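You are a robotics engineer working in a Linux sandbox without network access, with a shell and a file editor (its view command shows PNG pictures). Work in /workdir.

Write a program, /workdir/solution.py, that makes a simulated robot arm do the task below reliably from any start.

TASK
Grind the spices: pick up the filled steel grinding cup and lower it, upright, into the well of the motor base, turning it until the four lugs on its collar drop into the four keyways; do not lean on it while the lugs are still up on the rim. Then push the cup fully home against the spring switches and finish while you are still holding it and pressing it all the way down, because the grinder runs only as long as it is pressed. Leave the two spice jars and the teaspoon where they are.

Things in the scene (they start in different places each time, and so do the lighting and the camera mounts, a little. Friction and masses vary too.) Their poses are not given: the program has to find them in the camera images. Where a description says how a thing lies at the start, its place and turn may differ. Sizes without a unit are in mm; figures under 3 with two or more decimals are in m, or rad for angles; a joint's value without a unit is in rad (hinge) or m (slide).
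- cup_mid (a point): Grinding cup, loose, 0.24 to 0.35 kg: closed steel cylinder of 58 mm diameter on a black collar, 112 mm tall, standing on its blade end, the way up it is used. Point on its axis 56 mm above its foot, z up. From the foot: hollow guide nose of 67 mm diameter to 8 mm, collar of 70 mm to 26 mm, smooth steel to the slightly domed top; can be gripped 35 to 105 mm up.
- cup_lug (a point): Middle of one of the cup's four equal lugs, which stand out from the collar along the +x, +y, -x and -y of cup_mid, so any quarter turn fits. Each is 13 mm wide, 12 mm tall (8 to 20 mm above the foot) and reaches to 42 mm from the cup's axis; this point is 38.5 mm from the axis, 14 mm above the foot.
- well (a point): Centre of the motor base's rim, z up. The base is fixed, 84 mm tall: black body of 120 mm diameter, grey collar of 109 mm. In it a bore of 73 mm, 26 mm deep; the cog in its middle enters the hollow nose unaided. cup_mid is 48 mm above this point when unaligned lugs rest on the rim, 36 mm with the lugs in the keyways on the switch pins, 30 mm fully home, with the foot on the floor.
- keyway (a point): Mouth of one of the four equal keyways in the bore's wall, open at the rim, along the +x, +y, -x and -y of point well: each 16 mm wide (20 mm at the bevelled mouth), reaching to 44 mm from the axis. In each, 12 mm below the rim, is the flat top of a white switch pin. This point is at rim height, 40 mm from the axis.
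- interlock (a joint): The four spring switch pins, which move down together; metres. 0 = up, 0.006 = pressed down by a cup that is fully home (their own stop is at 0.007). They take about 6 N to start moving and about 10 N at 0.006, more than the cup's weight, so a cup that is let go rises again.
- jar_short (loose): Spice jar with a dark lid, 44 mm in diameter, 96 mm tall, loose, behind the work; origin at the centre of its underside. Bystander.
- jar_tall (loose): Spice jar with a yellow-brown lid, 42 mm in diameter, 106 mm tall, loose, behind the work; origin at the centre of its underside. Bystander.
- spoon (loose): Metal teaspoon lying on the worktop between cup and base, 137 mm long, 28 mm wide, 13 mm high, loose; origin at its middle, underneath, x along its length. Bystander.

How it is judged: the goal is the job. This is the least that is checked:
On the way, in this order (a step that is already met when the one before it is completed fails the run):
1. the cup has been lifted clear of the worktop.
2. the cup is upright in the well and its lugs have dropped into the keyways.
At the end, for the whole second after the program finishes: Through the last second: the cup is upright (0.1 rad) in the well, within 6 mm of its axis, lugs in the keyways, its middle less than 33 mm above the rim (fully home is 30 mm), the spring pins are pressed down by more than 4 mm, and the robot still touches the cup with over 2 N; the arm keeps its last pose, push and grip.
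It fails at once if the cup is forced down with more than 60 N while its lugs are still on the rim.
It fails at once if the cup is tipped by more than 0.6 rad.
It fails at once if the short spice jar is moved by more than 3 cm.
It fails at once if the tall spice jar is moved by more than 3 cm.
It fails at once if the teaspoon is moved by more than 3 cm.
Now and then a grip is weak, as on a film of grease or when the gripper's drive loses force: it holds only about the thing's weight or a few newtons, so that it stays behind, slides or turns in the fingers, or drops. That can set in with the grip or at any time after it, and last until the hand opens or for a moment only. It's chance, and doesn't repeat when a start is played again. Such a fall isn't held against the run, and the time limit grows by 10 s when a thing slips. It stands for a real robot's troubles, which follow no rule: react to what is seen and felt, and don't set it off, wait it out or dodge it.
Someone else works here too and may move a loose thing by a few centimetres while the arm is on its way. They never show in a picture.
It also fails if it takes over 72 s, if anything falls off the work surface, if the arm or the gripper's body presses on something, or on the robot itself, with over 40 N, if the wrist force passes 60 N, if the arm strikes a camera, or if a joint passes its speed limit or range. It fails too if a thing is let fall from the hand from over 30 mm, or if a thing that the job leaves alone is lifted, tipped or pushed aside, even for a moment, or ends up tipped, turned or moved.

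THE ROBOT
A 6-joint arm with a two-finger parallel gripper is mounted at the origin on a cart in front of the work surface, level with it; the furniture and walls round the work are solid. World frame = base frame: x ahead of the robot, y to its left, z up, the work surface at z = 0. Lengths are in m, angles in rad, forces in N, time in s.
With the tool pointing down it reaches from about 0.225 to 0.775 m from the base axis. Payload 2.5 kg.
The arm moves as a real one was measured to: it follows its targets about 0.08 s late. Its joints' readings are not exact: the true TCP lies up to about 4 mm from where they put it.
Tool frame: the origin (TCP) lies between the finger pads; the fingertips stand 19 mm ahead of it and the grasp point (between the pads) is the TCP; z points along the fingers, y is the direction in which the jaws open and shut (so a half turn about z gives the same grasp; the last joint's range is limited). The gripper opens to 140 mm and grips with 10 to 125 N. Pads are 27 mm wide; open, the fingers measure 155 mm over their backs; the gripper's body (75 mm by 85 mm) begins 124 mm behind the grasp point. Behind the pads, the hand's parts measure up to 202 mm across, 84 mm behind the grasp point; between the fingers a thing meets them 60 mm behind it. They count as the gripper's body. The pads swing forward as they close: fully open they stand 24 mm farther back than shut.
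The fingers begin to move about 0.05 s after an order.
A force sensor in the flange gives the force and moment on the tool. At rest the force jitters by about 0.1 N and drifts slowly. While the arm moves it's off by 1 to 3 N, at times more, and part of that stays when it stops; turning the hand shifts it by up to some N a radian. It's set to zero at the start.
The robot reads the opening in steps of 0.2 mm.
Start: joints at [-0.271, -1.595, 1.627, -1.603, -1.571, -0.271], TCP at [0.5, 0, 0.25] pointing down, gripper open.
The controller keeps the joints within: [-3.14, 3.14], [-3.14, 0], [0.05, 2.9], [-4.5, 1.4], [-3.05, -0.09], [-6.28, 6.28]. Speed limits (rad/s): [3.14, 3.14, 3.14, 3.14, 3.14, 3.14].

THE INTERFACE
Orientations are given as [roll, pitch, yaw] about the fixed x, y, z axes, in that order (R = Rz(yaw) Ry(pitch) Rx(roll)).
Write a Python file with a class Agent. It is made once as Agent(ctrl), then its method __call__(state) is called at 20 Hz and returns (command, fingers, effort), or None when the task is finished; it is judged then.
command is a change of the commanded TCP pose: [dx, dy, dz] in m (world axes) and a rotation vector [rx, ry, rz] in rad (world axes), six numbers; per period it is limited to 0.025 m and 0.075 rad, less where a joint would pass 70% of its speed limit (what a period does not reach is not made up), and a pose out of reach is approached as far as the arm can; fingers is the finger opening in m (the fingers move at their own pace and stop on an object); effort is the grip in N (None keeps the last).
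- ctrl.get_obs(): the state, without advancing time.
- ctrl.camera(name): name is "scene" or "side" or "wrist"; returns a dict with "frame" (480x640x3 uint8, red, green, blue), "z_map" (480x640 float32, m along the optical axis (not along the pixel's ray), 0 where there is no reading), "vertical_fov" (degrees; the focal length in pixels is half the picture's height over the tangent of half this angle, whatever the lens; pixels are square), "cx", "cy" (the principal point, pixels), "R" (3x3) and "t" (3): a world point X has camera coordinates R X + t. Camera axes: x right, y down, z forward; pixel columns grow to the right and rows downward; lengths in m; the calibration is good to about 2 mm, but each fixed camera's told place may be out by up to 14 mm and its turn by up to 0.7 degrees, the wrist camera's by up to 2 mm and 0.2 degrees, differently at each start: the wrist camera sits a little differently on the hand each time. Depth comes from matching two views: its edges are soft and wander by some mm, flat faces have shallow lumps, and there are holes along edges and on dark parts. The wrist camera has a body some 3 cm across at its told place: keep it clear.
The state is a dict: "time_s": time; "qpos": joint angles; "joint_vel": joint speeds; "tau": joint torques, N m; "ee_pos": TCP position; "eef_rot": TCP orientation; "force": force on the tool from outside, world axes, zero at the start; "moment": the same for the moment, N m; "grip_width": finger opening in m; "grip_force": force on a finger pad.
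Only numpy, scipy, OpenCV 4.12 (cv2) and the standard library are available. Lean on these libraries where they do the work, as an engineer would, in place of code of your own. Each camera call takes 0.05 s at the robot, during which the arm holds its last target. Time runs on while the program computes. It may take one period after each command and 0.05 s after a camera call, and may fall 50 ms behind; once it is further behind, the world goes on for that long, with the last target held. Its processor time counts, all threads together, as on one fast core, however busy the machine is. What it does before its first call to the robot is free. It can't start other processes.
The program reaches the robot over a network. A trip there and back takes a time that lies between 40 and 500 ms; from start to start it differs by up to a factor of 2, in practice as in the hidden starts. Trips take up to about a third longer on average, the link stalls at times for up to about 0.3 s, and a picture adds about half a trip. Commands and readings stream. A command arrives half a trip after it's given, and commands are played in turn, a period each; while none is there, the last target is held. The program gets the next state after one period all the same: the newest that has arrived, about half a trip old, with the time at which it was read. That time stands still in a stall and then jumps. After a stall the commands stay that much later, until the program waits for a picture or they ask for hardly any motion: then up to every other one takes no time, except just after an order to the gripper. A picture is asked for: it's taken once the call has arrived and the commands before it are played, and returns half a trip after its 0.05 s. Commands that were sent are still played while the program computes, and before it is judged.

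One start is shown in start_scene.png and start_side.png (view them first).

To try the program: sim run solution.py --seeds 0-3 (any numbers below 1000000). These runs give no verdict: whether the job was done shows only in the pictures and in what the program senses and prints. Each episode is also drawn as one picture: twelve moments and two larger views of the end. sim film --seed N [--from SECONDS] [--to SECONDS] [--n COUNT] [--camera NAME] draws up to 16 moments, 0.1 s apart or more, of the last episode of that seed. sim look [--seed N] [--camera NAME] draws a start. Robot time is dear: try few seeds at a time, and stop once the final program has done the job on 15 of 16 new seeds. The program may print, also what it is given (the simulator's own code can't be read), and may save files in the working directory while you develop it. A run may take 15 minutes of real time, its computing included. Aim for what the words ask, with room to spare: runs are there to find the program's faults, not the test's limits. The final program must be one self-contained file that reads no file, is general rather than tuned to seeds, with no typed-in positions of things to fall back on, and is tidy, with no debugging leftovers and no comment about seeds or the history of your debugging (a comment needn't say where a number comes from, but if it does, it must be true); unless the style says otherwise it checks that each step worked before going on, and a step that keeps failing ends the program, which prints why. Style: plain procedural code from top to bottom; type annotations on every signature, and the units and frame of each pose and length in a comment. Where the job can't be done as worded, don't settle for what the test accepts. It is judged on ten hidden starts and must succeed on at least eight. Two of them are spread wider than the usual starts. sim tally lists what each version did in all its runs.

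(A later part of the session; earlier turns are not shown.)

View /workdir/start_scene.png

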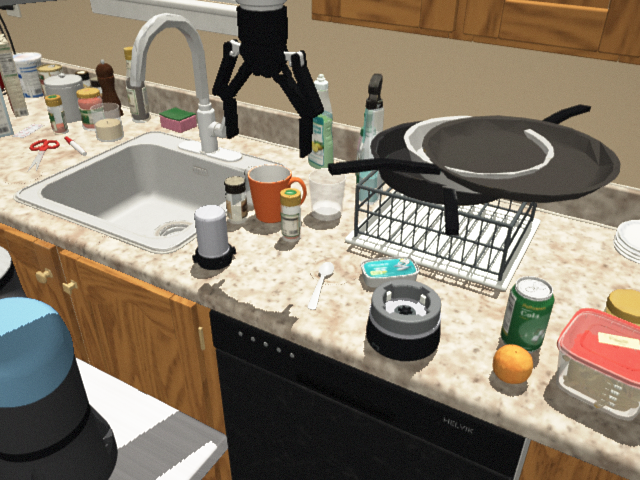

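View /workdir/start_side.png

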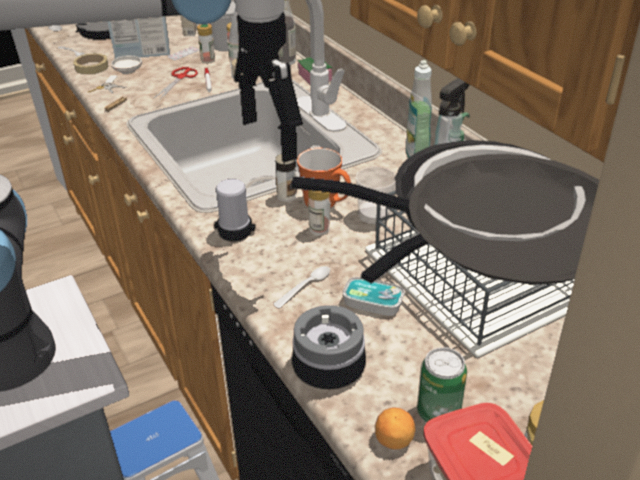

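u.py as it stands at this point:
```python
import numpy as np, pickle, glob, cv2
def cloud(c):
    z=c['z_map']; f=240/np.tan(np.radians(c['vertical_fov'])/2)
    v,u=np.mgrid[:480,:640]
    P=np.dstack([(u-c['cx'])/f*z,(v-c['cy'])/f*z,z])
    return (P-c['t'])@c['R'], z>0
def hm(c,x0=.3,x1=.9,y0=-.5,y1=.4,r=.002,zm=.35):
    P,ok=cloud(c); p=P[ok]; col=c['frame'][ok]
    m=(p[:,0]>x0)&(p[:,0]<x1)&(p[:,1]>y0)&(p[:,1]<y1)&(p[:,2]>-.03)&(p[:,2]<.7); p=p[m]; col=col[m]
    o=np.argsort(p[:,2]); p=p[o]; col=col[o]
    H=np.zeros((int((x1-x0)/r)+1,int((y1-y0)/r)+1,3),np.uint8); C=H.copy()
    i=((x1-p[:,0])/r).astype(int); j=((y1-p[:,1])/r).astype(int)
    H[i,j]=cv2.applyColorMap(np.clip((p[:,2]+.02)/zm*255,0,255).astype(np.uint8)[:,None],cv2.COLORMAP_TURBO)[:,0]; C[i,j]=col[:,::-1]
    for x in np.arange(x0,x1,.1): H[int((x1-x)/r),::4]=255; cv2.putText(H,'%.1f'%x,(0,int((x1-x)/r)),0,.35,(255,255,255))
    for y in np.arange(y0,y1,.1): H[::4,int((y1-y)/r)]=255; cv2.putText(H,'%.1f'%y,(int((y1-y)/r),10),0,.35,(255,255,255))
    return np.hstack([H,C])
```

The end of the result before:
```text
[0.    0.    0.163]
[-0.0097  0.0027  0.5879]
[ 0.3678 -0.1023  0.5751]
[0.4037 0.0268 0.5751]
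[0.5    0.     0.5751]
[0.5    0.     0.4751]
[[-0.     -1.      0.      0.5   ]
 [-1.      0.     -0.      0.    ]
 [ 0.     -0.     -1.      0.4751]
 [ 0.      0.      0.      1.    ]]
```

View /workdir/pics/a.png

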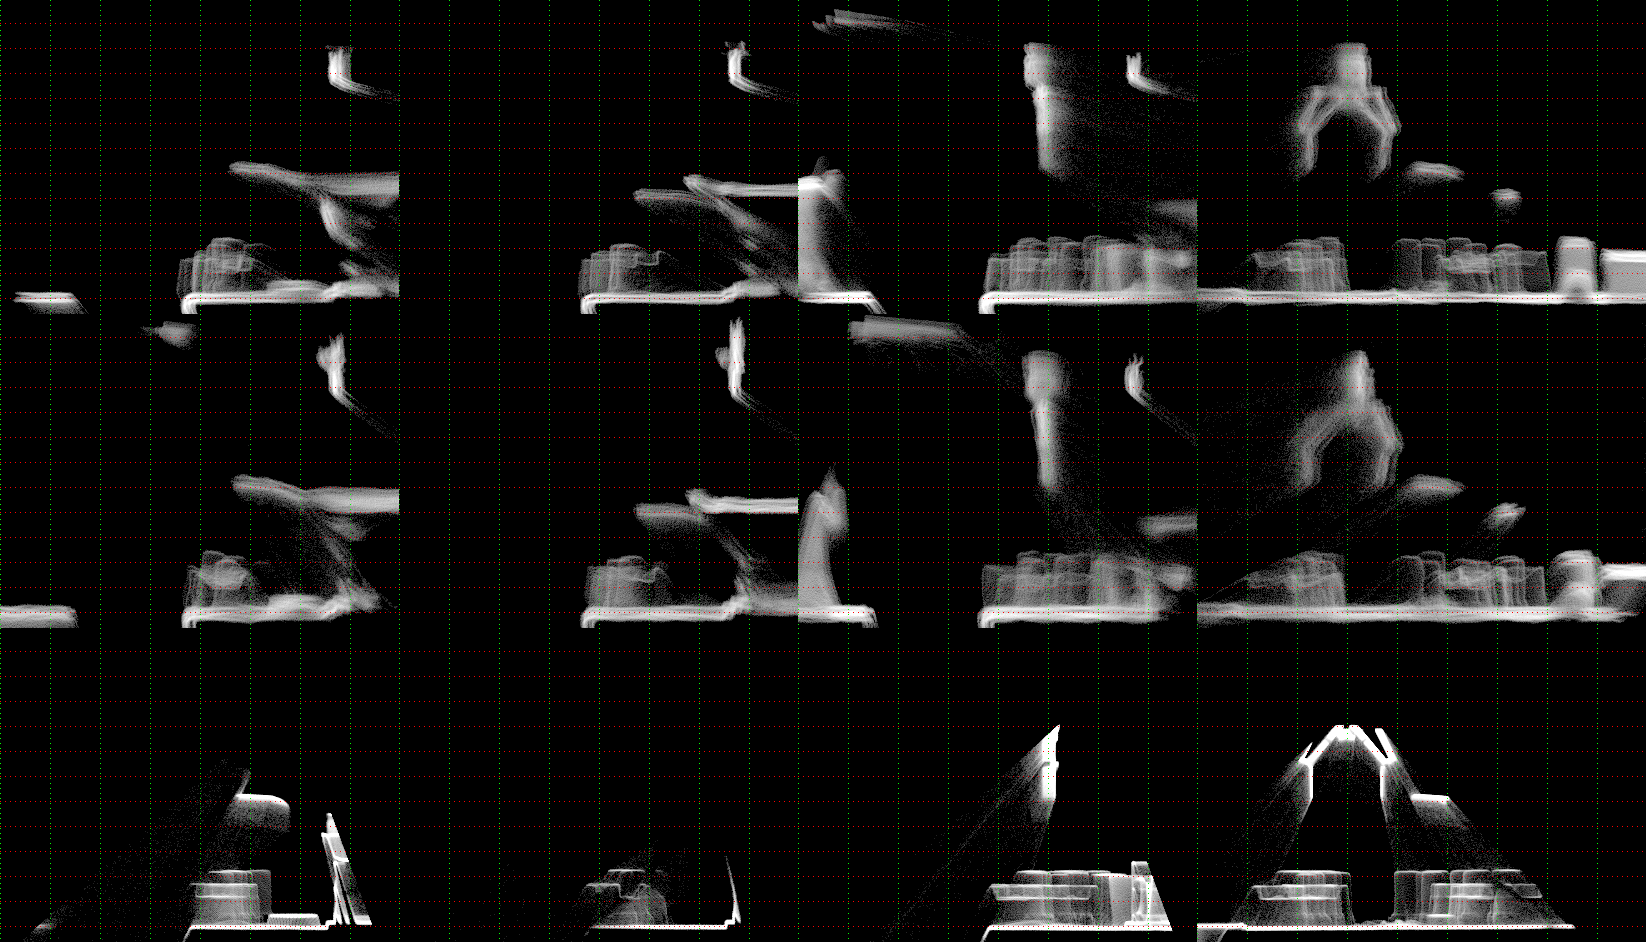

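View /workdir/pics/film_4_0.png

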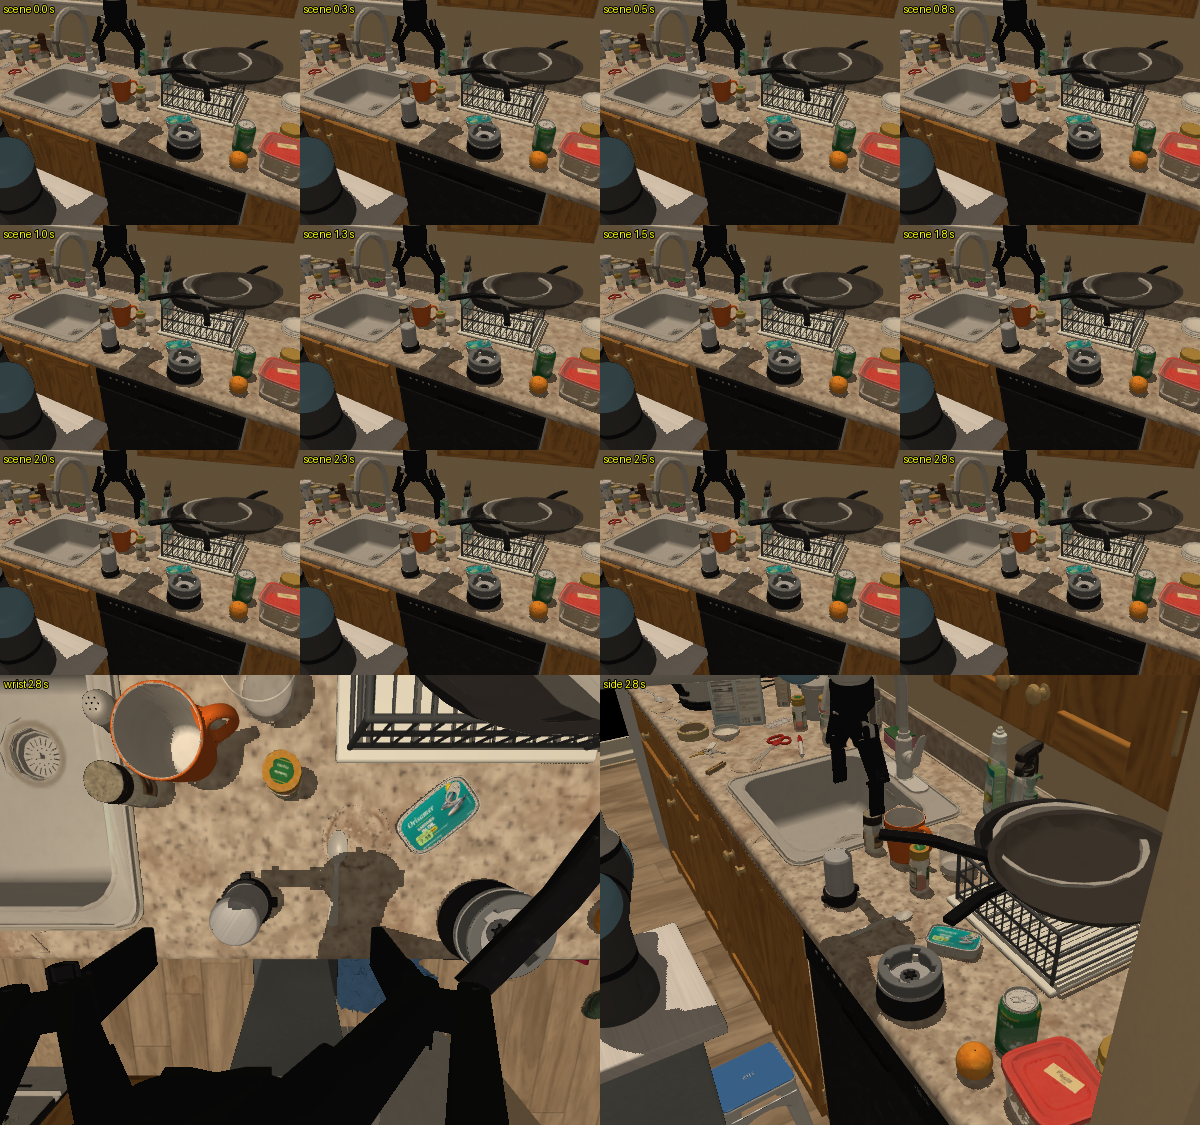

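```bash
cd /workdir; cat > probe1.py <<'E'
import numpy as np, pickle, time
from scipy.spatial.transform import Rotation as Rot
def R(p): return Rot.from_euler('xyz',[np.pi,-p[4],p[3]])
class Agent:
    def __init__(s, ctrl): s.c=ctrl; s.g=s.run(); s.p=np.array([.5,0,.25,0,0])
    def __call__(s, st):
        s.st=st
        return next(s.g,None)
    def move(s,q,n):
        a=s.p.copy()
        for i in range(1,n+1):
            u=.5-.5*np.cos(np.pi*i/n); p=a+(np.array(q)-a)*u
            yield np.r_[p[:3]-s.p[:3],(R(p)*R(s.p).inv()).as_rotvec()],.14,None
            s.p=p
        for i in range(4): yield np.zeros(6),.14,None
    def run(s):
        yield from s.move([.35,-.08,.33,0,.26],24)
        d={}
        for n in ('wrist','scene'): d[n]=s.c.camera(n); o=s.c.get_obs(); print(o['time_s'],o['ee_pos'].round(4),o['eef_rot'].round(4),o['force'].round(2))
        d['st']=s.c.get_obs()
        pickle.dump(d,open('data/p1.pkl','wb'))
E
for s in 0 1 2 3 5 6 7 10 13 14; do sim run probe1.py --seeds $s | head -5; mv data/p1.pkl data/o$(printf %02d $s).pkl; done; python3 -c "
from u import *
ims=[];hs=[]
for k,f in enumerate(sorted(glob.glob('data/o*'))):
    d=pickle.load(open(f,'rb'))
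    P,ok=cloud(d['wrist']); z=cv2.applyColorMap(np.clip((P[...,2]+.02)/.3*255,0,255).astype(np.uint8),cv2.COLORMAP_TURBO); z[~ok]=0
    ims.append(np.vstack([d['wrist']['frame'][:300,:,::-1],z[:300]]))
cv2.imwrite('pics/m.png',np.vstack([np.hstack([ims[j] for j in i]) for i in ((0,2,3),(5,6,7))]))
"
```

View /workdir/pics/m.png

```text
seed 0: ran (3.56 s)
  peaks (forces smoothed over 0.04 s; joint_speed as a share of its limit): {'wrist_N': 1.03, 'joint_speed': 0.23}
  printed:
    1.6917 [ 0.35   -0.08    0.3302] [ 3.1416 -0.26   -0.    ] [ 0.26  0.63 -0.32]
    2.1167 [ 0.35   -0.08    0.3302] [ 3.1416 -0.26    0.    ] [ 0.22  0.71 -0.11]
seed 1: ran (3.34 s)
  peaks (forces smoothed over 0.04 s; joint_speed as a share of its limit): {'wrist_N': 1.67, 'joint_speed': 0.23}
  printed:
    1.6583 [ 0.35   -0.08    0.3302] [ 3.1416 -0.26   -0.    ] [-0.64  0.13  0.86]
    1.9667 [ 0.35   -0.08    0.3302] [ 3.1416 -0.26   -0.    ] [-0.99  0.24  1.17]
seed 2: ran (3.53 s)
  peaks (forces smoothed over 0.04 s; joint_speed as a share of its limit): {'wrist_N': 1.09, 'joint_speed': 0.23}
  printed:
    1.7 [ 0.35   -0.08    0.3302] [ 3.1416e+00 -2.6000e-01 -1.0000e-04] [-0.08 -0.59  0.44]
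    2.1167 [ 0.35   -0.08    0.3302] [ 3.1416 -0.26   -0.    ] [-0.06 -0.54  0.12]
seed 3: ran (3.38 s)
  peaks (forces smoothed over 0.04 s; joint_speed as a share of its limit): {'wrist_N': 1.47, 'joint_speed': 0.23}
  printed:
    1.65 [ 0.35   -0.08    0.3302] [ 3.1416 -0.26   -0.    ] [ 0.14 -0.36 -0.24]
    1.9583 [ 0.35   -0.08    0.3302] [ 3.1416 -0.26   -0.    ] [ 0.15 -0.2  -0.45]
seed 5: ran (3.37 s)
  peaks (forces smoothed over 0.04 s; joint_speed as a share of its limit): {'wrist_N': 1.82, 'joint_speed': 0.23}
  printed:
    1.7 [ 0.35   -0.08    0.3302] [ 3.1416e+00 -2.6000e-01 -2.0000e-04] [-1.4  -0.18 -0.64]
    1.9833 [ 0.35   -0.08    0.3302] [ 3.1416 -0.26   -0.    ] [-1.43 -0.62 -0.53]
seed 6: ran (3.38 s)
  peaks (forces smoothed over 0.04 s; joint_speed as a share of its limit): {'wrist_N': 2.34, 'joint_speed': 0.23}
  printed:
    1.7 [ 0.35   -0.08    0.3302] [-3.1416e+00 -2.6000e-01 -1.0000e-04] [ 0.26  0.02 -0.02]
    1.9917 [ 0.35   -0.08    0.3302] [-3.1416 -0.26   -0.    ] [0.2  0.32 0.25]
seed 7: ran (3.53 s)
  peaks (forces smoothed over 0.04 s; joint_speed as a share of its limit): {'wrist_N': 2.74, 'joint_speed': 0.23}
  printed:
    1.7083 [ 0.35   -0.08    0.3302] [ 3.1416 -0.26   -0.    ] [-0.78 -0.01  0.83]
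    2.1167 [ 0.35   -0.08    0.3302] [ 3.1416 -0.26   -0.    ] [-0.79 -0.37  0.91]
seed 10: ran (3.29 s)
  peaks (forces smoothed over 0.04 s; joint_speed as a share of its limit): {'wrist_N': 2.54, 'joint_speed': 0.23}
  printed:
    1.6667 [ 0.35   -0.08    0.3302] [ 3.1416e+00 -2.6000e-01 -1.0000e-04] [ 0.08  0.   -0.69]
    1.925 [ 0.35   -0.08    0.3302] [ 3.1416 -0.26    0.    ] [ 0.17 -0.32 -0.46]
seed 13: ran (3.48 s)
  peaks (forces smoothed over 0.04 s; joint_speed as a share of its limit): {'wrist_N': 2.35, 'joint_speed': 0.23}
  printed:
    1.7 [ 0.35   -0.08    0.3302] [ 3.1416 -0.26   -0.    ] [-0.26  0.87 -0.9 ]
    2.0667 [ 0.35   -0.08    0.3302] [ 3.1416 -0.26   -0.    ] [-0.42  0.81 -1.13]
seed 14: ran (3.34 s)
  peaks (forces smoothed over 0.04 s; joint_speed as a share of its limit): {'wrist_N': 1.12, 'joint_speed': 0.23}
  printed:
    1.6417 [ 0.35   -0.08    0.3302] [ 3.1416e+00 -2.6000e-01 -1.0000e-04] [ 0.43  0.41 -0.73]
    1.95 [ 0.35   -0.08    0.3302] [ 3.1416 -0.26    0.    ] [ 0.58  0.25 -0.47]
```

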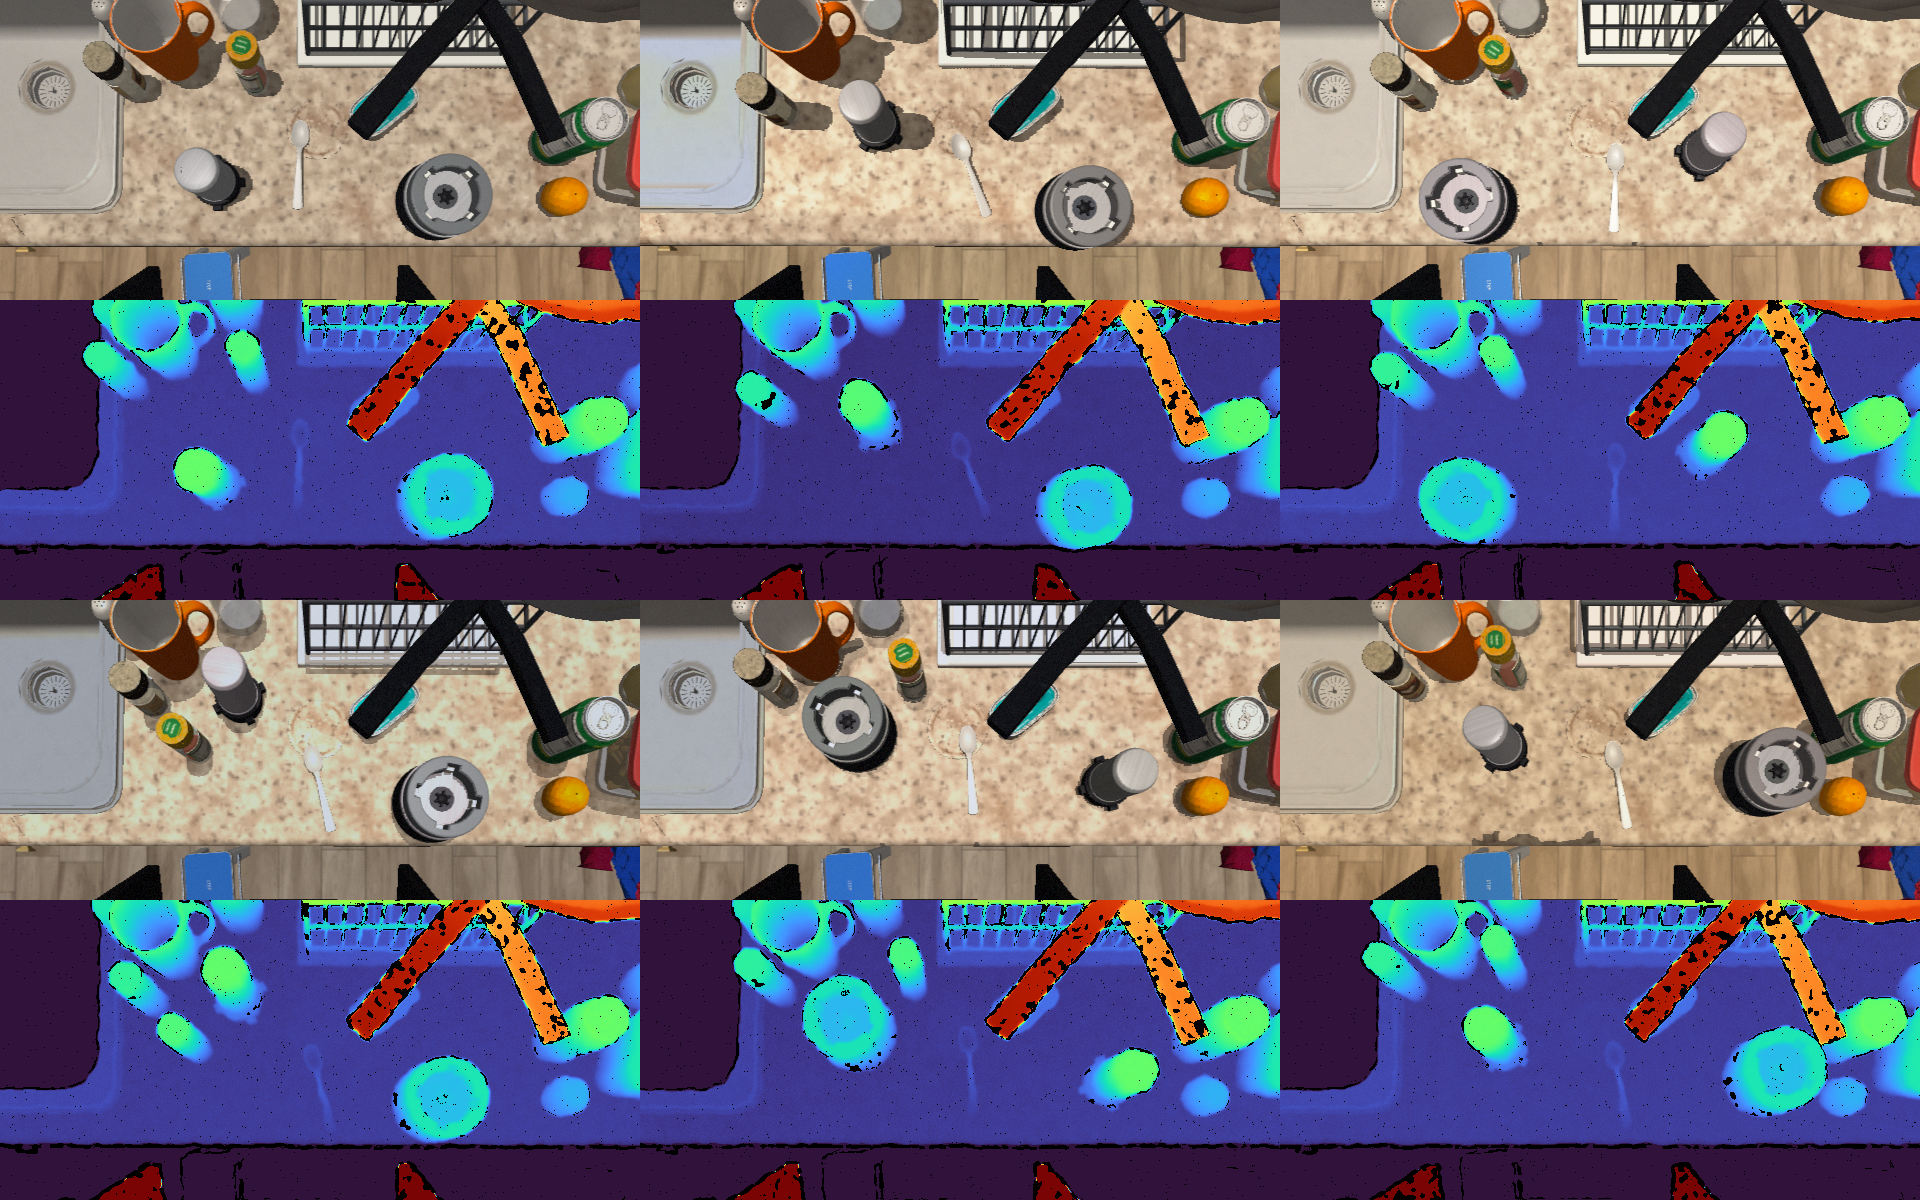

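```bash
cd /workdir; cat > part_a.py <<'E'
"""Put the grinding cup into the motor base and hold it pressed down.

Units are m, rad, N and s. Everything is in the world frame (x ahead, y left, z up,
worktop at z = 0) unless a comment names another one.

A *pose* is the hand's [x, y, z, heading, lean]: the TCP in m, then in rad the hand's turn
about the vertical and the angle by which the fingers point forward of straight down. Leaning
lets the hand reach under things that overhang the worktop. The jaws always close level.

A *part* is the [x, y, z, turn] of the cup or the base: the middle of its top face in m, then
in rad the direction of one lug or keyway.
"""
from collections.abc import Callable, Generator
from dataclasses import dataclass
from typing import Any

import cv2
import numpy as np
from scipy import ndimage, optimize
from scipy.spatial.transform import Rotation

Array = np.ndarray
Command = tuple[Array, float, float]  # TCP step (m, rad; world), opening (m), grip (N)
Picture = dict[str, Any]

PERIOD = 0.05  # s
QUARTER = np.pi / 2  # rad
UP = np.array([0.0, 0.0, 1.0, 0.0, 0.0])  # change of pose per m of rise
TURN = np.array([0.0, 0.0, 0.0, 1.0, 0.0])  # change of pose per rad of heading

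# The cup, m: radii from its axis, heights above its foot.
CUP_HEIGHT = 0.112
CUP_RADIUS = 0.029
COLLAR_RADIUS = 0.035
LUG_REACH = 0.042
LUG_WIDTH = 0.013
LUG_BOTTOM, LUG_TOP = 0.008, 0.020
GRIP_HEIGHT = 0.080

# The base, m: radii from its axis, depths below its rim.
BASE_HEIGHT = 0.084
BASE_RADIUS = 0.060
RIM_RADIUS = 0.0545
BORE_RADIUS = 0.0365
KEYWAY_REACH = 0.044
KEYWAY_MOUTH = 0.020
PIN_DEPTH = 0.012
BORE_DEPTH = 0.026

OVERVIEW = np.array([0.35, -0.08, 0.33, 0.0, 0.26])  # pose from which the camera sees the work
OPEN = 0.110  # m between the pads on the way to the cup
STANDOFF = 0.085  # m back along the fingers from the grasp, where the cup is looked at
HOVER = 0.008  # m from the rim up to the foot of the arriving cup
ROOM = 0.030  # m of clearance that the planner tries to keep

# The mapped space, m.
GRID_LOW = np.array([0.10, -0.70, 0.0])
GRID_HIGH = np.array([0.80, 0.50, 0.60])
VOXEL = 0.007
CELL = 0.002  # side of a height-map cell


class Failure(Exception):
    """The job cannot go on; the message says why."""


@dataclass
class Scene:
    """What is known of the surroundings."""
    distance: Array  # m from each voxel to the nearest obstacle, cup and base aside
    inland: Array  # m from each voxel column to the nearest edge of the worktop
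    base: Array  # part
    cup: Array  # part, where it last stood


# ---------------------------------------------------------------- seeing

def focal_length(picture: Picture) -> float:
    """Focal length in pixels."""
    return picture["z_map"].shape[0] / 2 / np.tan(np.radians(picture["vertical_fov"]) / 2)


def project(picture: Picture, points: Array) -> Array:
    """Pixel [column, row] of world points (m)."""
    seen = points @ picture["R"].T + picture["t"]  # m, camera frame
    return seen[..., :2] / seen[..., 2:] * focal_length(picture) + [picture["cx"], picture["cy"]]


def point_cloud(picture: Picture) -> tuple[Array, Array]:
    """World points (m) in the mapped area and their colours, without the smear at depth edges."""
    depth = picture["z_map"]
    window = np.ones((3, 3), np.uint8)
    spread = cv2.dilate(depth, window) - cv2.erode(np.where(depth > 0, depth, depth.max()), window)
    rows, columns = np.nonzero((depth > 0) & (spread < 0.04 * depth))
    rays = np.column_stack([columns - picture["cx"], rows - picture["cy"],
                            np.full(len(rows), focal_length(picture))]) / focal_length(picture)
    points = (rays * depth[rows, columns, None] - picture["t"]) @ picture["R"]
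    inside = np.all(points < GRID_HIGH, axis=1) & np.all(points[:, :2] > GRID_LOW[:2], axis=1)
    return points[inside], picture["frame"][rows[inside], columns[inside]]


def radial(points: Array, centre: Array) -> Array:
    """Level distance (m) of points from the vertical through centre."""
    return np.hypot(points[..., 0] - centre[0], points[..., 1] - centre[1])


def find_face(picture: Picture, height: float, inner: float, outer: float) -> Array | None:
    """Rough middle [x, y, z] (m) of a free-standing grey ring or disc of this height and radii (m)."""
    points, colours = point_cloud(picture)
    cells = ((points[:, :2] - GRID_LOW[:2]) / CELL).astype(int)
    steps = np.arange(-40, 41) * CELL
    radii = np.hypot(*np.meshgrid(steps, steps))

    def cover(chosen: Array, near: float, far: float) -> Array:
        """Share of the ring from near to far (m) round each cell that the chosen points fill."""
        filled = np.zeros(((GRID_HIGH - GRID_LOW)[:2] / CELL).astype(int) + 1, np.float32)
        filled[tuple(cells[chosen].T)] = 1
        ring = ((radii >= near) & (radii < far)).astype(np.float32)
        return cv2.filter2D(filled, -1, ring / max(ring.sum(), 1), borderType=cv2.BORDER_CONSTANT)

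    above = points[:, 2] - height
    grey = np.ptp(colours, axis=1) < 0.25 * colours.max(axis=1) + 12
    level = np.abs(above) < 0.008
    score = (cover(level & grey, inner, outer) - cover(level, 0.0, inner - 0.006)
             - cover(np.abs(above) < 0.015, outer + 0.003, outer + 0.012)
             - 2 * cover(~grey & (np.abs(above + 0.025) < 0.035), 0.0, outer + 0.008))
    if score.max() < 0.45:
        return None
    middle = GRID_LOW[:2] + (np.array(np.unravel_index(score.argmax(), score.shape)) + 0.5) * CELL
    reach = radial(points, middle)
    face = level & (reach > 1.12 * inner) & (reach < outer - 0.005)
    return np.append(middle, np.median(points[face, 2]))


def map_scene(wrist: Picture, fixed: Picture, base: Array, cup: Array) -> Scene:
    """Map the obstacles. The less exact fixed camera adds only what the wrist camera misses."""
    far = point_cloud(fixed)[0]
    pixels = project(wrist, far)
    missed = np.any((pixels < 0) | (pixels > wrist["z_map"].shape[::-1]), axis=1)
    points = np.vstack([point_cloud(wrist)[0], far[missed]])
    shape = ((GRID_HIGH - GRID_LOW) / VOXEL).astype(int) + 2

    worktop = np.zeros(shape[:2], bool)
    worktop[voxel_index(points[np.abs(points[:, 2] - 0.05) < 0.065])[:2]] = True
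    worktop = ndimage.binary_fill_holes(ndimage.binary_closing(worktop, iterations=5))

    parts = (((radial(points, base) < BASE_RADIUS + 0.012) & (points[:, 2] < base[2] + 0.02))
             | ((radial(points, cup) < LUG_REACH + 0.008) & (points[:, 2] < cup[2] + 0.02)))
    hits = np.zeros(shape, int)
    np.add.at(hits, voxel_index(points[~parts & (points[:, 2] > 0.025)]), 1)
    solid = np.argwhere(hits >= 4)
    centres, radii, _ = robot_spheres(OVERVIEW[None], OPEN)
    gaps = np.linalg.norm((GRID_LOW + solid * VOXEL)[:, None] - centres, axis=2) - radii
    free = np.ones(shape, bool)
    free[tuple(solid[gaps.min(axis=1) > 0.06].T)] = False
    free[..., :-1] &= free[..., 1:]  # a face seen from above has some thickness below it
    return Scene(ndimage.distance_transform_edt(free, sampling=VOXEL),
                 ndimage.distance_transform_edt(worktop, sampling=VOXEL), base, cup)


# ---------------------------------------------------------------- planning

def voxel_index(points: Array) -> tuple[Array, ...]:
    """Index of the voxel nearest to each world point (m)."""
    index = np.rint((np.clip(points, GRID_LOW, GRID_HIGH) - GRID_LOW) / VOXEL).astype(int)
    return tuple(np.moveaxis(index, -1, 0))


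def orientation(poses: Array) -> Rotation:
    """Rotation from the tool frame to the world, for one pose or many."""
    return Rotation.from_euler("xyz", np.stack(
        [np.full_like(poses[..., 4], np.pi), -poses[..., 4], poses[..., 3]], axis=-1))


def robot_spheres(poses: Array, opening: float) -> tuple[Array, Array, Array]:
    """Spheres round hand and wrist at each pose, with the pads `opening` m apart.

    Returns their centres (m, world), their radii (m) and for each pose how far (m) the arm is
    from being folded too tightly or stretched too far.
    """
    pad, knuckle = opening / 2 + 0.002, 0.036 + opening / 3
    finger = [(pad, 0.007, 0.014), (pad, -0.015, 0.014), (pad + 0.004, -0.04, 0.017),
              (knuckle - 0.004, -0.06, 0.02), (knuckle, -0.08, 0.021), (0.02, -0.085, 0.023),
              (knuckle - 0.014, -0.105, 0.023), (0.045, -0.135, 0.025)]
    hand = np.array(  # x, y, z, radius; m, tool frame
        [(0.0, side * y, z, radius) for side in (-1, 1) for y, z, radius in finger]
        + [(0.0, 0.0, z, 0.048) for z in (-0.15, -0.185, -0.22, -0.27, -0.325)]
        + [(0.078, 0.024, -0.204, 0.024)])  # the camera
    axes = orientation(poses).as_matrix()
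    centres = poses[:, None, :3] + hand[:, :3] @ axes.transpose(0, 2, 1)

    # The wrist links of a UR5e, m, world.
    wrist = poses[:, :3] - 0.325 * axes[:, :, 2]
    outward = np.hypot(wrist[:, 0], wrist[:, 1])
    pan = np.arctan2(wrist[:, 1], wrist[:, 0]) - np.arcsin(0.134 / np.maximum(outward, 0.134))
    hinge = np.column_stack([-np.sin(pan), np.cos(pan), np.zeros_like(pan)])
    link = np.cross(axes[:, :, 2], hinge)
    bend = wrist - 0.1 * link / np.linalg.norm(link, axis=1, keepdims=True)
    forearm = bend - 0.134 * hinge
    span = np.linalg.norm(forearm - [0.0, 0.0, 0.163], axis=1)  # from the shoulder
    slack = np.minimum.reduce([span - 0.19, 0.80 - span, outward - 0.19])
    return (np.concatenate([centres, bend[:, None], forearm[:, None]], axis=1),
            np.append(hand[:, 3], [0.065, 0.065]), slack)


def cylinder_distance(points: Array, part: Array, radius: float) -> Array:
    """Signed distance (m) from points to the upright cylinder under a part's top face."""
    side, top = radial(points, part) - radius, points[..., 2] - part[2]
    return np.where((side > 0) & (top > 0), np.hypot(side, top), np.maximum(side, top))


def clearance(scene: Scene, poses: Array, task: str) -> Array:
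    """Least gap (m) at each pose; task is "travel" (empty), "grasp" (round the cup) or "carry"."""
    centres, radii, slack = robot_spheres(poses, 2 * CUP_RADIUS if task == "carry" else OPEN)
    gaps = np.minimum.reduce([scene.distance[voxel_index(centres)], centres[..., 2],
                              cylinder_distance(centres, scene.base, BASE_RADIUS)])
    if task == "travel":
        gaps = np.minimum(gaps, cylinder_distance(centres, scene.cup, CUP_RADIUS))
    least = np.minimum((gaps - radii).min(axis=1), slack)
    if task == "carry":
        heights = np.array([0.015, 0.045, 0.07, 0.09])  # m above the cup's foot
        axis = poses[:, None, :3] + np.outer(heights - GRIP_HEIGHT, UP[:3])
        gaps = scene.distance[voxel_index(axis)] - [LUG_REACH, 0.032, 0.032, 0.032]
        least = np.minimum(least, gaps.min(axis=1))
    return least


def crowding(gaps: Array) -> Array:
    """Cost of gaps (m): none with room to spare, 1 at a touch."""
    return np.maximum(1 - gaps / ROOM, 0) ** 2


def backed_off(poses: Array, distance: float) -> Array:
    """The poses moved `distance` m back along the fingers."""
    moved = poses.copy()
    moved[..., :3] -= orientation(poses).apply([0.0, 0.0, distance])
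    return moved


def pick_pose(cup: Array, heading: Array | float, lean: Array | float) -> Array:
    """Pose(s) that grasp the cup (a part) with the given heading and lean (rad)."""
    return np.stack(np.broadcast_arrays(
        cup[0], cup[1], cup[2] - CUP_HEIGHT + GRIP_HEIGHT, heading, lean), axis=-1)


def hover_pose(base: Array, heading: Array | float, lean: Array | float) -> Array:
    """Pose(s) that hold the cup just over the well of the base (a part)."""
    return pick_pose(base, heading, lean) + (CUP_HEIGHT + HOVER) * UP


def well_view_pose(base: Array, heading: Array | float, lean: Array | float) -> Array:
    """Pose(s) near the hover pose from which the well shows between the open fingers."""
    return backed_off(hover_pose(base, heading, lean) - 0.06 * UP, STANDOFF)


def quarter_wrap(angle: Array | float) -> Array | float:
    """The angle (rad) brought within an eighth of a turn of zero by quarter turns."""
    return (angle + QUARTER / 2) % QUARTER - QUARTER / 2


def choose_grasp(scene: Scene) -> tuple[float, float, float]:
    """Lean, heading at the cup and heading at the base (rad) that match the lugs with most room."""
    twists = quarter_wrap(scene.base[3] - scene.cup[3]) + QUARTER * np.arange(-1, 2)
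    lean, heading, twist = (grid.ravel() for grid in np.meshgrid(
        np.radians([20, 30, 40, 50, 60]), np.radians(np.arange(-100, 101, 5)), twists))
    pick = pick_pose(scene.cup, heading, lean)
    hover = hover_pose(scene.base, heading + twist, lean)
    checks = [(pick, "grasp"), (backed_off(pick, STANDOFF / 2), "grasp"),
              (backed_off(pick, STANDOFF), "grasp"), (pick + 0.03 * UP, "carry"),
              (hover + 0.1 * TURN, "carry"), (hover - 0.1 * TURN, "carry"),
              (hover - (HOVER + BORE_DEPTH) * UP, "carry"),
              (well_view_pose(scene.base, heading + twist, lean), "travel")]
    cost = 10 * sum(crowding(clearance(scene, poses, task)) for poses, task in checks)
    cost += lean ** 2 + 0.1 * (heading ** 2 + (heading + twist) ** 2 + twist ** 2)
    best = cost.argmin()
    return lean[best], heading[best], heading[best] + twist[best]


def path_length(steps: Array) -> Array:
    """Length (m) of changes of pose, a turn counting as the way that the wrist swings."""
    return np.linalg.norm(steps * [1.0, 1.0, 1.0, 0.25, 0.3], axis=-1)


def plan_route(scene: Scene, start: Array, goal: Array, task: str) -> Array:
    """Poses along a short, clear Bezier curve from start to goal, by cross-entropy search."""
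    share = np.linspace(0, 1, 32)[:, None]
    powers = np.arange(5)
    weights = np.array([1, 4, 6, 4, 1]) * share ** powers * (1 - share) ** powers[::-1]
    straight = start + share * (goal - start)
    random = np.random.default_rng(0)
    best = mean = np.zeros((3, 5))  # offsets of the inner control poses from the straight way
    spread = np.array([0.08, 0.08, 0.06, 0.4, 0.0 if task == "carry" else 0.2])
    for _ in range(8):
        offsets = mean + spread * random.standard_normal((100, 3, 5))
        offsets[:2] = best, mean
        routes = straight + weights[:, 1:-1] @ offsets
        poses = routes.reshape(-1, 5)
        trouble = crowding(clearance(scene, poses, task))
        if task == "carry":
            foot = poses[:, :3] - GRIP_HEIGHT * UP[:3]
            trouble += crowding(cylinder_distance(foot, scene.base, BASE_RADIUS + LUG_REACH + 0.015)
                                * ROOM / HOVER)
            trouble += crowding(foot[:, 2] - 0.03) * np.minimum(radial(foot, start) / 0.05, 1)
            trouble += 0.1 * crowding(scene.inland[voxel_index(foot)[:2]] - 0.01)
        cost = (path_length(np.diff(routes, axis=1)).sum(axis=1)
                + trouble.reshape(len(routes), -1).sum(axis=1))
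        elite = offsets[np.argsort(cost)[:12]]
        best, mean, spread = elite[0], elite.mean(axis=0), 0.7 * elite.std(axis=0) + 0.3 * spread
    return straight + weights[:, 1:-1] @ best
E
cat > a2.py <<'E'
from part_a import *
import pickle,glob,time
np.set_printoptions(precision=3,suppress=True,linewidth=200)
for f in sorted(glob.glob('data/o*')):
    d=pickle.load(open(f,'rb')); t=time.process_time()
    b=find_face(d['wrist'],BASE_HEIGHT,BORE_RADIUS,RIM_RADIUS); c=find_face(d['wrist'],CUP_HEIGHT,0,CUP_RADIUS); t1=time.process_time()
    sc=map_scene(d['wrist'],d['scene'],np.r_[b,0],np.r_[c,0]); t2=time.process_time()
    P=point_cloud(d['wrist'])[0]
    tz=[np.median(P[(abs(P[:,2])<.01)&(radial(P,x)<.12),2]) for x in (b,c)]
    print(f,b,c,'heights',1000*np.array([b[2]-tz[0],c[2]-tz[1]]),np.array(tz)*1000,'t %.2f %.2f'%(t1-t,t2-t1))
    for dl in (0,.5,-.5):
        sc.base[3]=dl; t=time.process_time()
        l,h,h2=choose_grasp(sc); t1=time.process_time()
        pk=pick_pose(sc.cup,h,l); hv=hover_pose(sc.base,h2,l); vw=well_view_pose(sc.base,h2,l); so=backed_off(pk,STANDOFF)
        r=[(plan_route(sc,OVERVIEW,vw,'travel'),'travel'),(plan_route(sc,vw,so,'travel'),'travel'),(np.linspace(so,pk,8),'grasp'),(plan_route(sc,pk+.015*UP,hv,'carry'),'carry'),(hv[None],'carry')]
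        print('   ',np.degrees([l,h,h2]).round(),np.array([clearance(sc,*x).min() for x in r]),np.array([path_length(np.diff(x[0],axis=0)).sum() for x in r]),'minx %.3f maxz %.3f'%(r[3][0][:,0].min(),r[3][0][:,2].max()),'t %.2f %.2f'%(t1-t,time.process_time()-t1))
E
python3 a2.py
```

```text
data/o00.pkl [ 0.441 -0.277  0.082] [0.467 0.049 0.11 ] heights [ 84.135 111.831] [-2.273 -2.196] t 0.55 0.64
    [20.  0.  0.] [0.049 0.031 0.057 0.024 0.024] [0.251 0.329 0.085 0.397 0.   ] minx 0.426 maxz 0.184 t 0.07 0.45
    [ 20. -25.   4.] [0.049 0.03  0.057 0.024 0.024] [0.253 0.365 0.085 0.413 0.   ] minx 0.428 maxz 0.180 t 0.02 0.25
    [ 20.  15. -14.] [0.049 0.03  0.057 0.024 0.024] [0.253 0.338 0.085 0.411 0.   ] minx 0.421 maxz 0.185 t 0.02 0.24
data/o01.pkl [0.453 0.079 0.082] [ 0.439 -0.313  0.11 ] heights [ 84.116 111.915] [-2.405 -1.774] t 0.52 0.58
    [20.  0.  0.] [0.084 0.03  0.044 0.029 0.067] [0.226 0.394 0.085 0.442 0.   ] minx 0.430 maxz 0.179 t 0.08 0.44
    [ 20. -15.  14.] [0.08  0.031 0.046 0.029 0.067] [0.23  0.399 0.085 0.461 0.   ] minx 0.424 maxz 0.182 t 0.02 0.24
    [ 20.  15. -14.] [0.087 0.03  0.043 0.029 0.067] [0.239 0.427 0.085 0.457 0.   ] minx 0.430 maxz 0.179 t 0.02 0.24
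data/o02.pkl [ 0.425 -0.277  0.079] [0.555 0.019 0.106] heights [ 84.777 112.336] [-5.586 -6.791] t 0.54 0.57
    [20.  0.  0.] [0.064 0.03  0.053 0.042 0.044] [0.249 0.343 0.085 0.436 0.   ] minx 0.415 maxz 0.175 t 0.07 0.44
    [ 20. -15.  14.] [0.05  0.03  0.046 0.031 0.04 ] [0.262 0.372 0.085 0.465 0.   ] minx 0.420 maxz 0.193 t 0.02 0.24
    [ 20.  15. -14.] [0.059 0.032 0.053 0.032 0.044] [0.251 0.362 0.085 0.446 0.   ] minx 0.415 maxz 0.174 t 0.02 0.25
data/o03.pkl [0.435 0.079 0.083] [ 0.511 -0.261  0.11 ] heights [ 84.25  111.606] [-1.509 -1.312] t 0.51 0.58
    [ 40. -20. -20.] [0.03  0.034 0.035 0.029 0.064] [0.285 0.354 0.085 0.436 0.   ] minx 0.423 maxz 0.178 t 0.07 0.44
    [ 40. -20. -81.] [0.069 0.031 0.035 0.028 0.069] [0.467 0.465 0.085 0.541 0.   ] minx 0.414 maxz 0.180 t 0.02 0.24
    [ 40. -20. -49.] [0.054 0.03  0.035 0.028 0.069] [0.358 0.389 0.085 0.463 0.   ] minx 0.414 maxz 0.182 t 0.02 0.24
data/o05.pkl [0.433 0.073 0.079] [ 0.435 -0.165  0.108] heights [ 84.683 112.376] [-5.442 -4.846] t 0.50 0.57
    [20.  0.  0.] [0.086 0.032 0.037 0.03  0.067] [0.218 0.24  0.085 0.304 0.   ] minx 0.430 maxz 0.184 t 0.08 0.43
    [ 20. -15.  14.] [0.087 0.033 0.037 0.029 0.067] [0.221 0.258 0.085 0.334 0.   ] minx 0.428 maxz 0.189 t 0.02 0.24
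    [ 20.  15. -14.] [0.085 0.032 0.035 0.034 0.067] [0.231 0.283 0.085 0.329 0.   ] minx 0.428 maxz 0.185 t 0.02 0.24
data/o06.pkl [ 0.437 -0.273  0.082] [0.595 0.017 0.109] heights [ 84.471 111.779] [-2.235 -3.193] t 0.48 0.57
    [20. 85. -5.] [0.057 0.031 0.028 0.033 0.034] [0.246 0.612 0.085 0.666 0.   ] minx 0.407 maxz 0.241 t 0.07 0.45
    [30. 80. 19.] [0.049 0.031 0.024 0.026 0.026] [0.281 0.554 0.085 0.611 0.   ] minx 0.405 maxz 0.239 t 0.02 0.25
    [ 20.  85. -34.] [0.029 0.029 0.028 0.031 0.034] [0.281 0.68  0.085 0.735 0.   ] minx 0.400 maxz 0.233 t 0.02 0.24
data/o07.pkl [0.545 0.051 0.08 ] [ 0.465 -0.325  0.109] heights [ 83.965 112.227] [-4.149 -2.844] t 0.51 0.57
    [30.  0.  0.] [0.056 0.029 0.043 0.031 0.046] [0.262 0.391 0.085 0.484 0.   ] minx 0.419 maxz 0.184 t 0.06 0.44
    [ 30. -15.  14.] [0.051 0.03  0.037 0.029 0.046] [0.265 0.396 0.085 0.498 0.   ] minx 0.422 maxz 0.185 t 0.02 0.24
    [ 30.  15. -14.] [0.066 0.031 0.037 0.029 0.046] [0.275 0.43  0.085 0.504 0.   ] minx 0.418 maxz 0.190 t 0.02 0.24
data/o10.pkl [ 0.475 -0.349  0.082] [0.521 0.039 0.109] heights [ 83.754 111.358] [-1.916 -2.286] t 0.49 0.59
    [20. 45. 45.] [ 0.031  0.032  0.039 -0.012 -0.012] [0.397 0.5   0.085 0.604 0.   ] minx 0.400 maxz 0.198 t 0.08 0.45
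    [20. 15. 44.] [ 0.031  0.033  0.056 -0.012 -0.012] [0.394 0.476 0.085 0.601 0.   ] minx 0.394 maxz 0.220 t 0.02 0.25
    [ 20. -15.  46.] [ 0.031  0.029  0.056 -0.012 -0.012] [0.401 0.525 0.085 0.654 0.   ] minx 0.393 maxz 0.192 t 0.02 0.25
data/o13.pkl [0.435 0.141 0.08 ] [ 0.475 -0.121  0.108] heights [ 84.5   112.119] [-4.914 -3.982] t 0.55 0.57
    [ 30. -45. -45.] [0.072 0.04  0.029 0.032 0.068] [0.365 0.267 0.085 0.33  0.   ] minx 0.435 maxz 0.178 t 0.08 0.44
    [ 30. -45. -16.] [0.064 0.04  0.029 0.032 0.068] [0.3   0.281 0.085 0.354 0.   ] minx 0.435 maxz 0.182 t 0.02 0.24
    [ 30. -45.  16.] [0.057 0.04  0.029 0.033 0.068] [0.281 0.352 0.085 0.426 0.   ] minx 0.435 maxz 0.188 t 0.02 0.24
data/o14.pkl [0.487 0.069 0.082] [ 0.453 -0.233  0.109] heights [ 84.122 111.854] [-2.579 -2.364] t 0.56 0.57
    [20.  0.  0.] [0.08  0.031 0.044 0.03  0.067] [0.233 0.307 0.085 0.374 0.   ] minx 0.429 maxz 0.180 t 0.08 0.44
    [ 20. -10.  19.] [0.07  0.029 0.036 0.03  0.067] [0.242 0.32  0.085 0.405 0.   ] minx 0.422 maxz 0.182 t 0.02 0.24
    [ 20.  10. -19.] [0.082 0.031 0.03  0.03  0.067] [0.253 0.343 0.085 0.4   0.   ] minx 0.423 maxz 0.182 t 0.02 0.24
```

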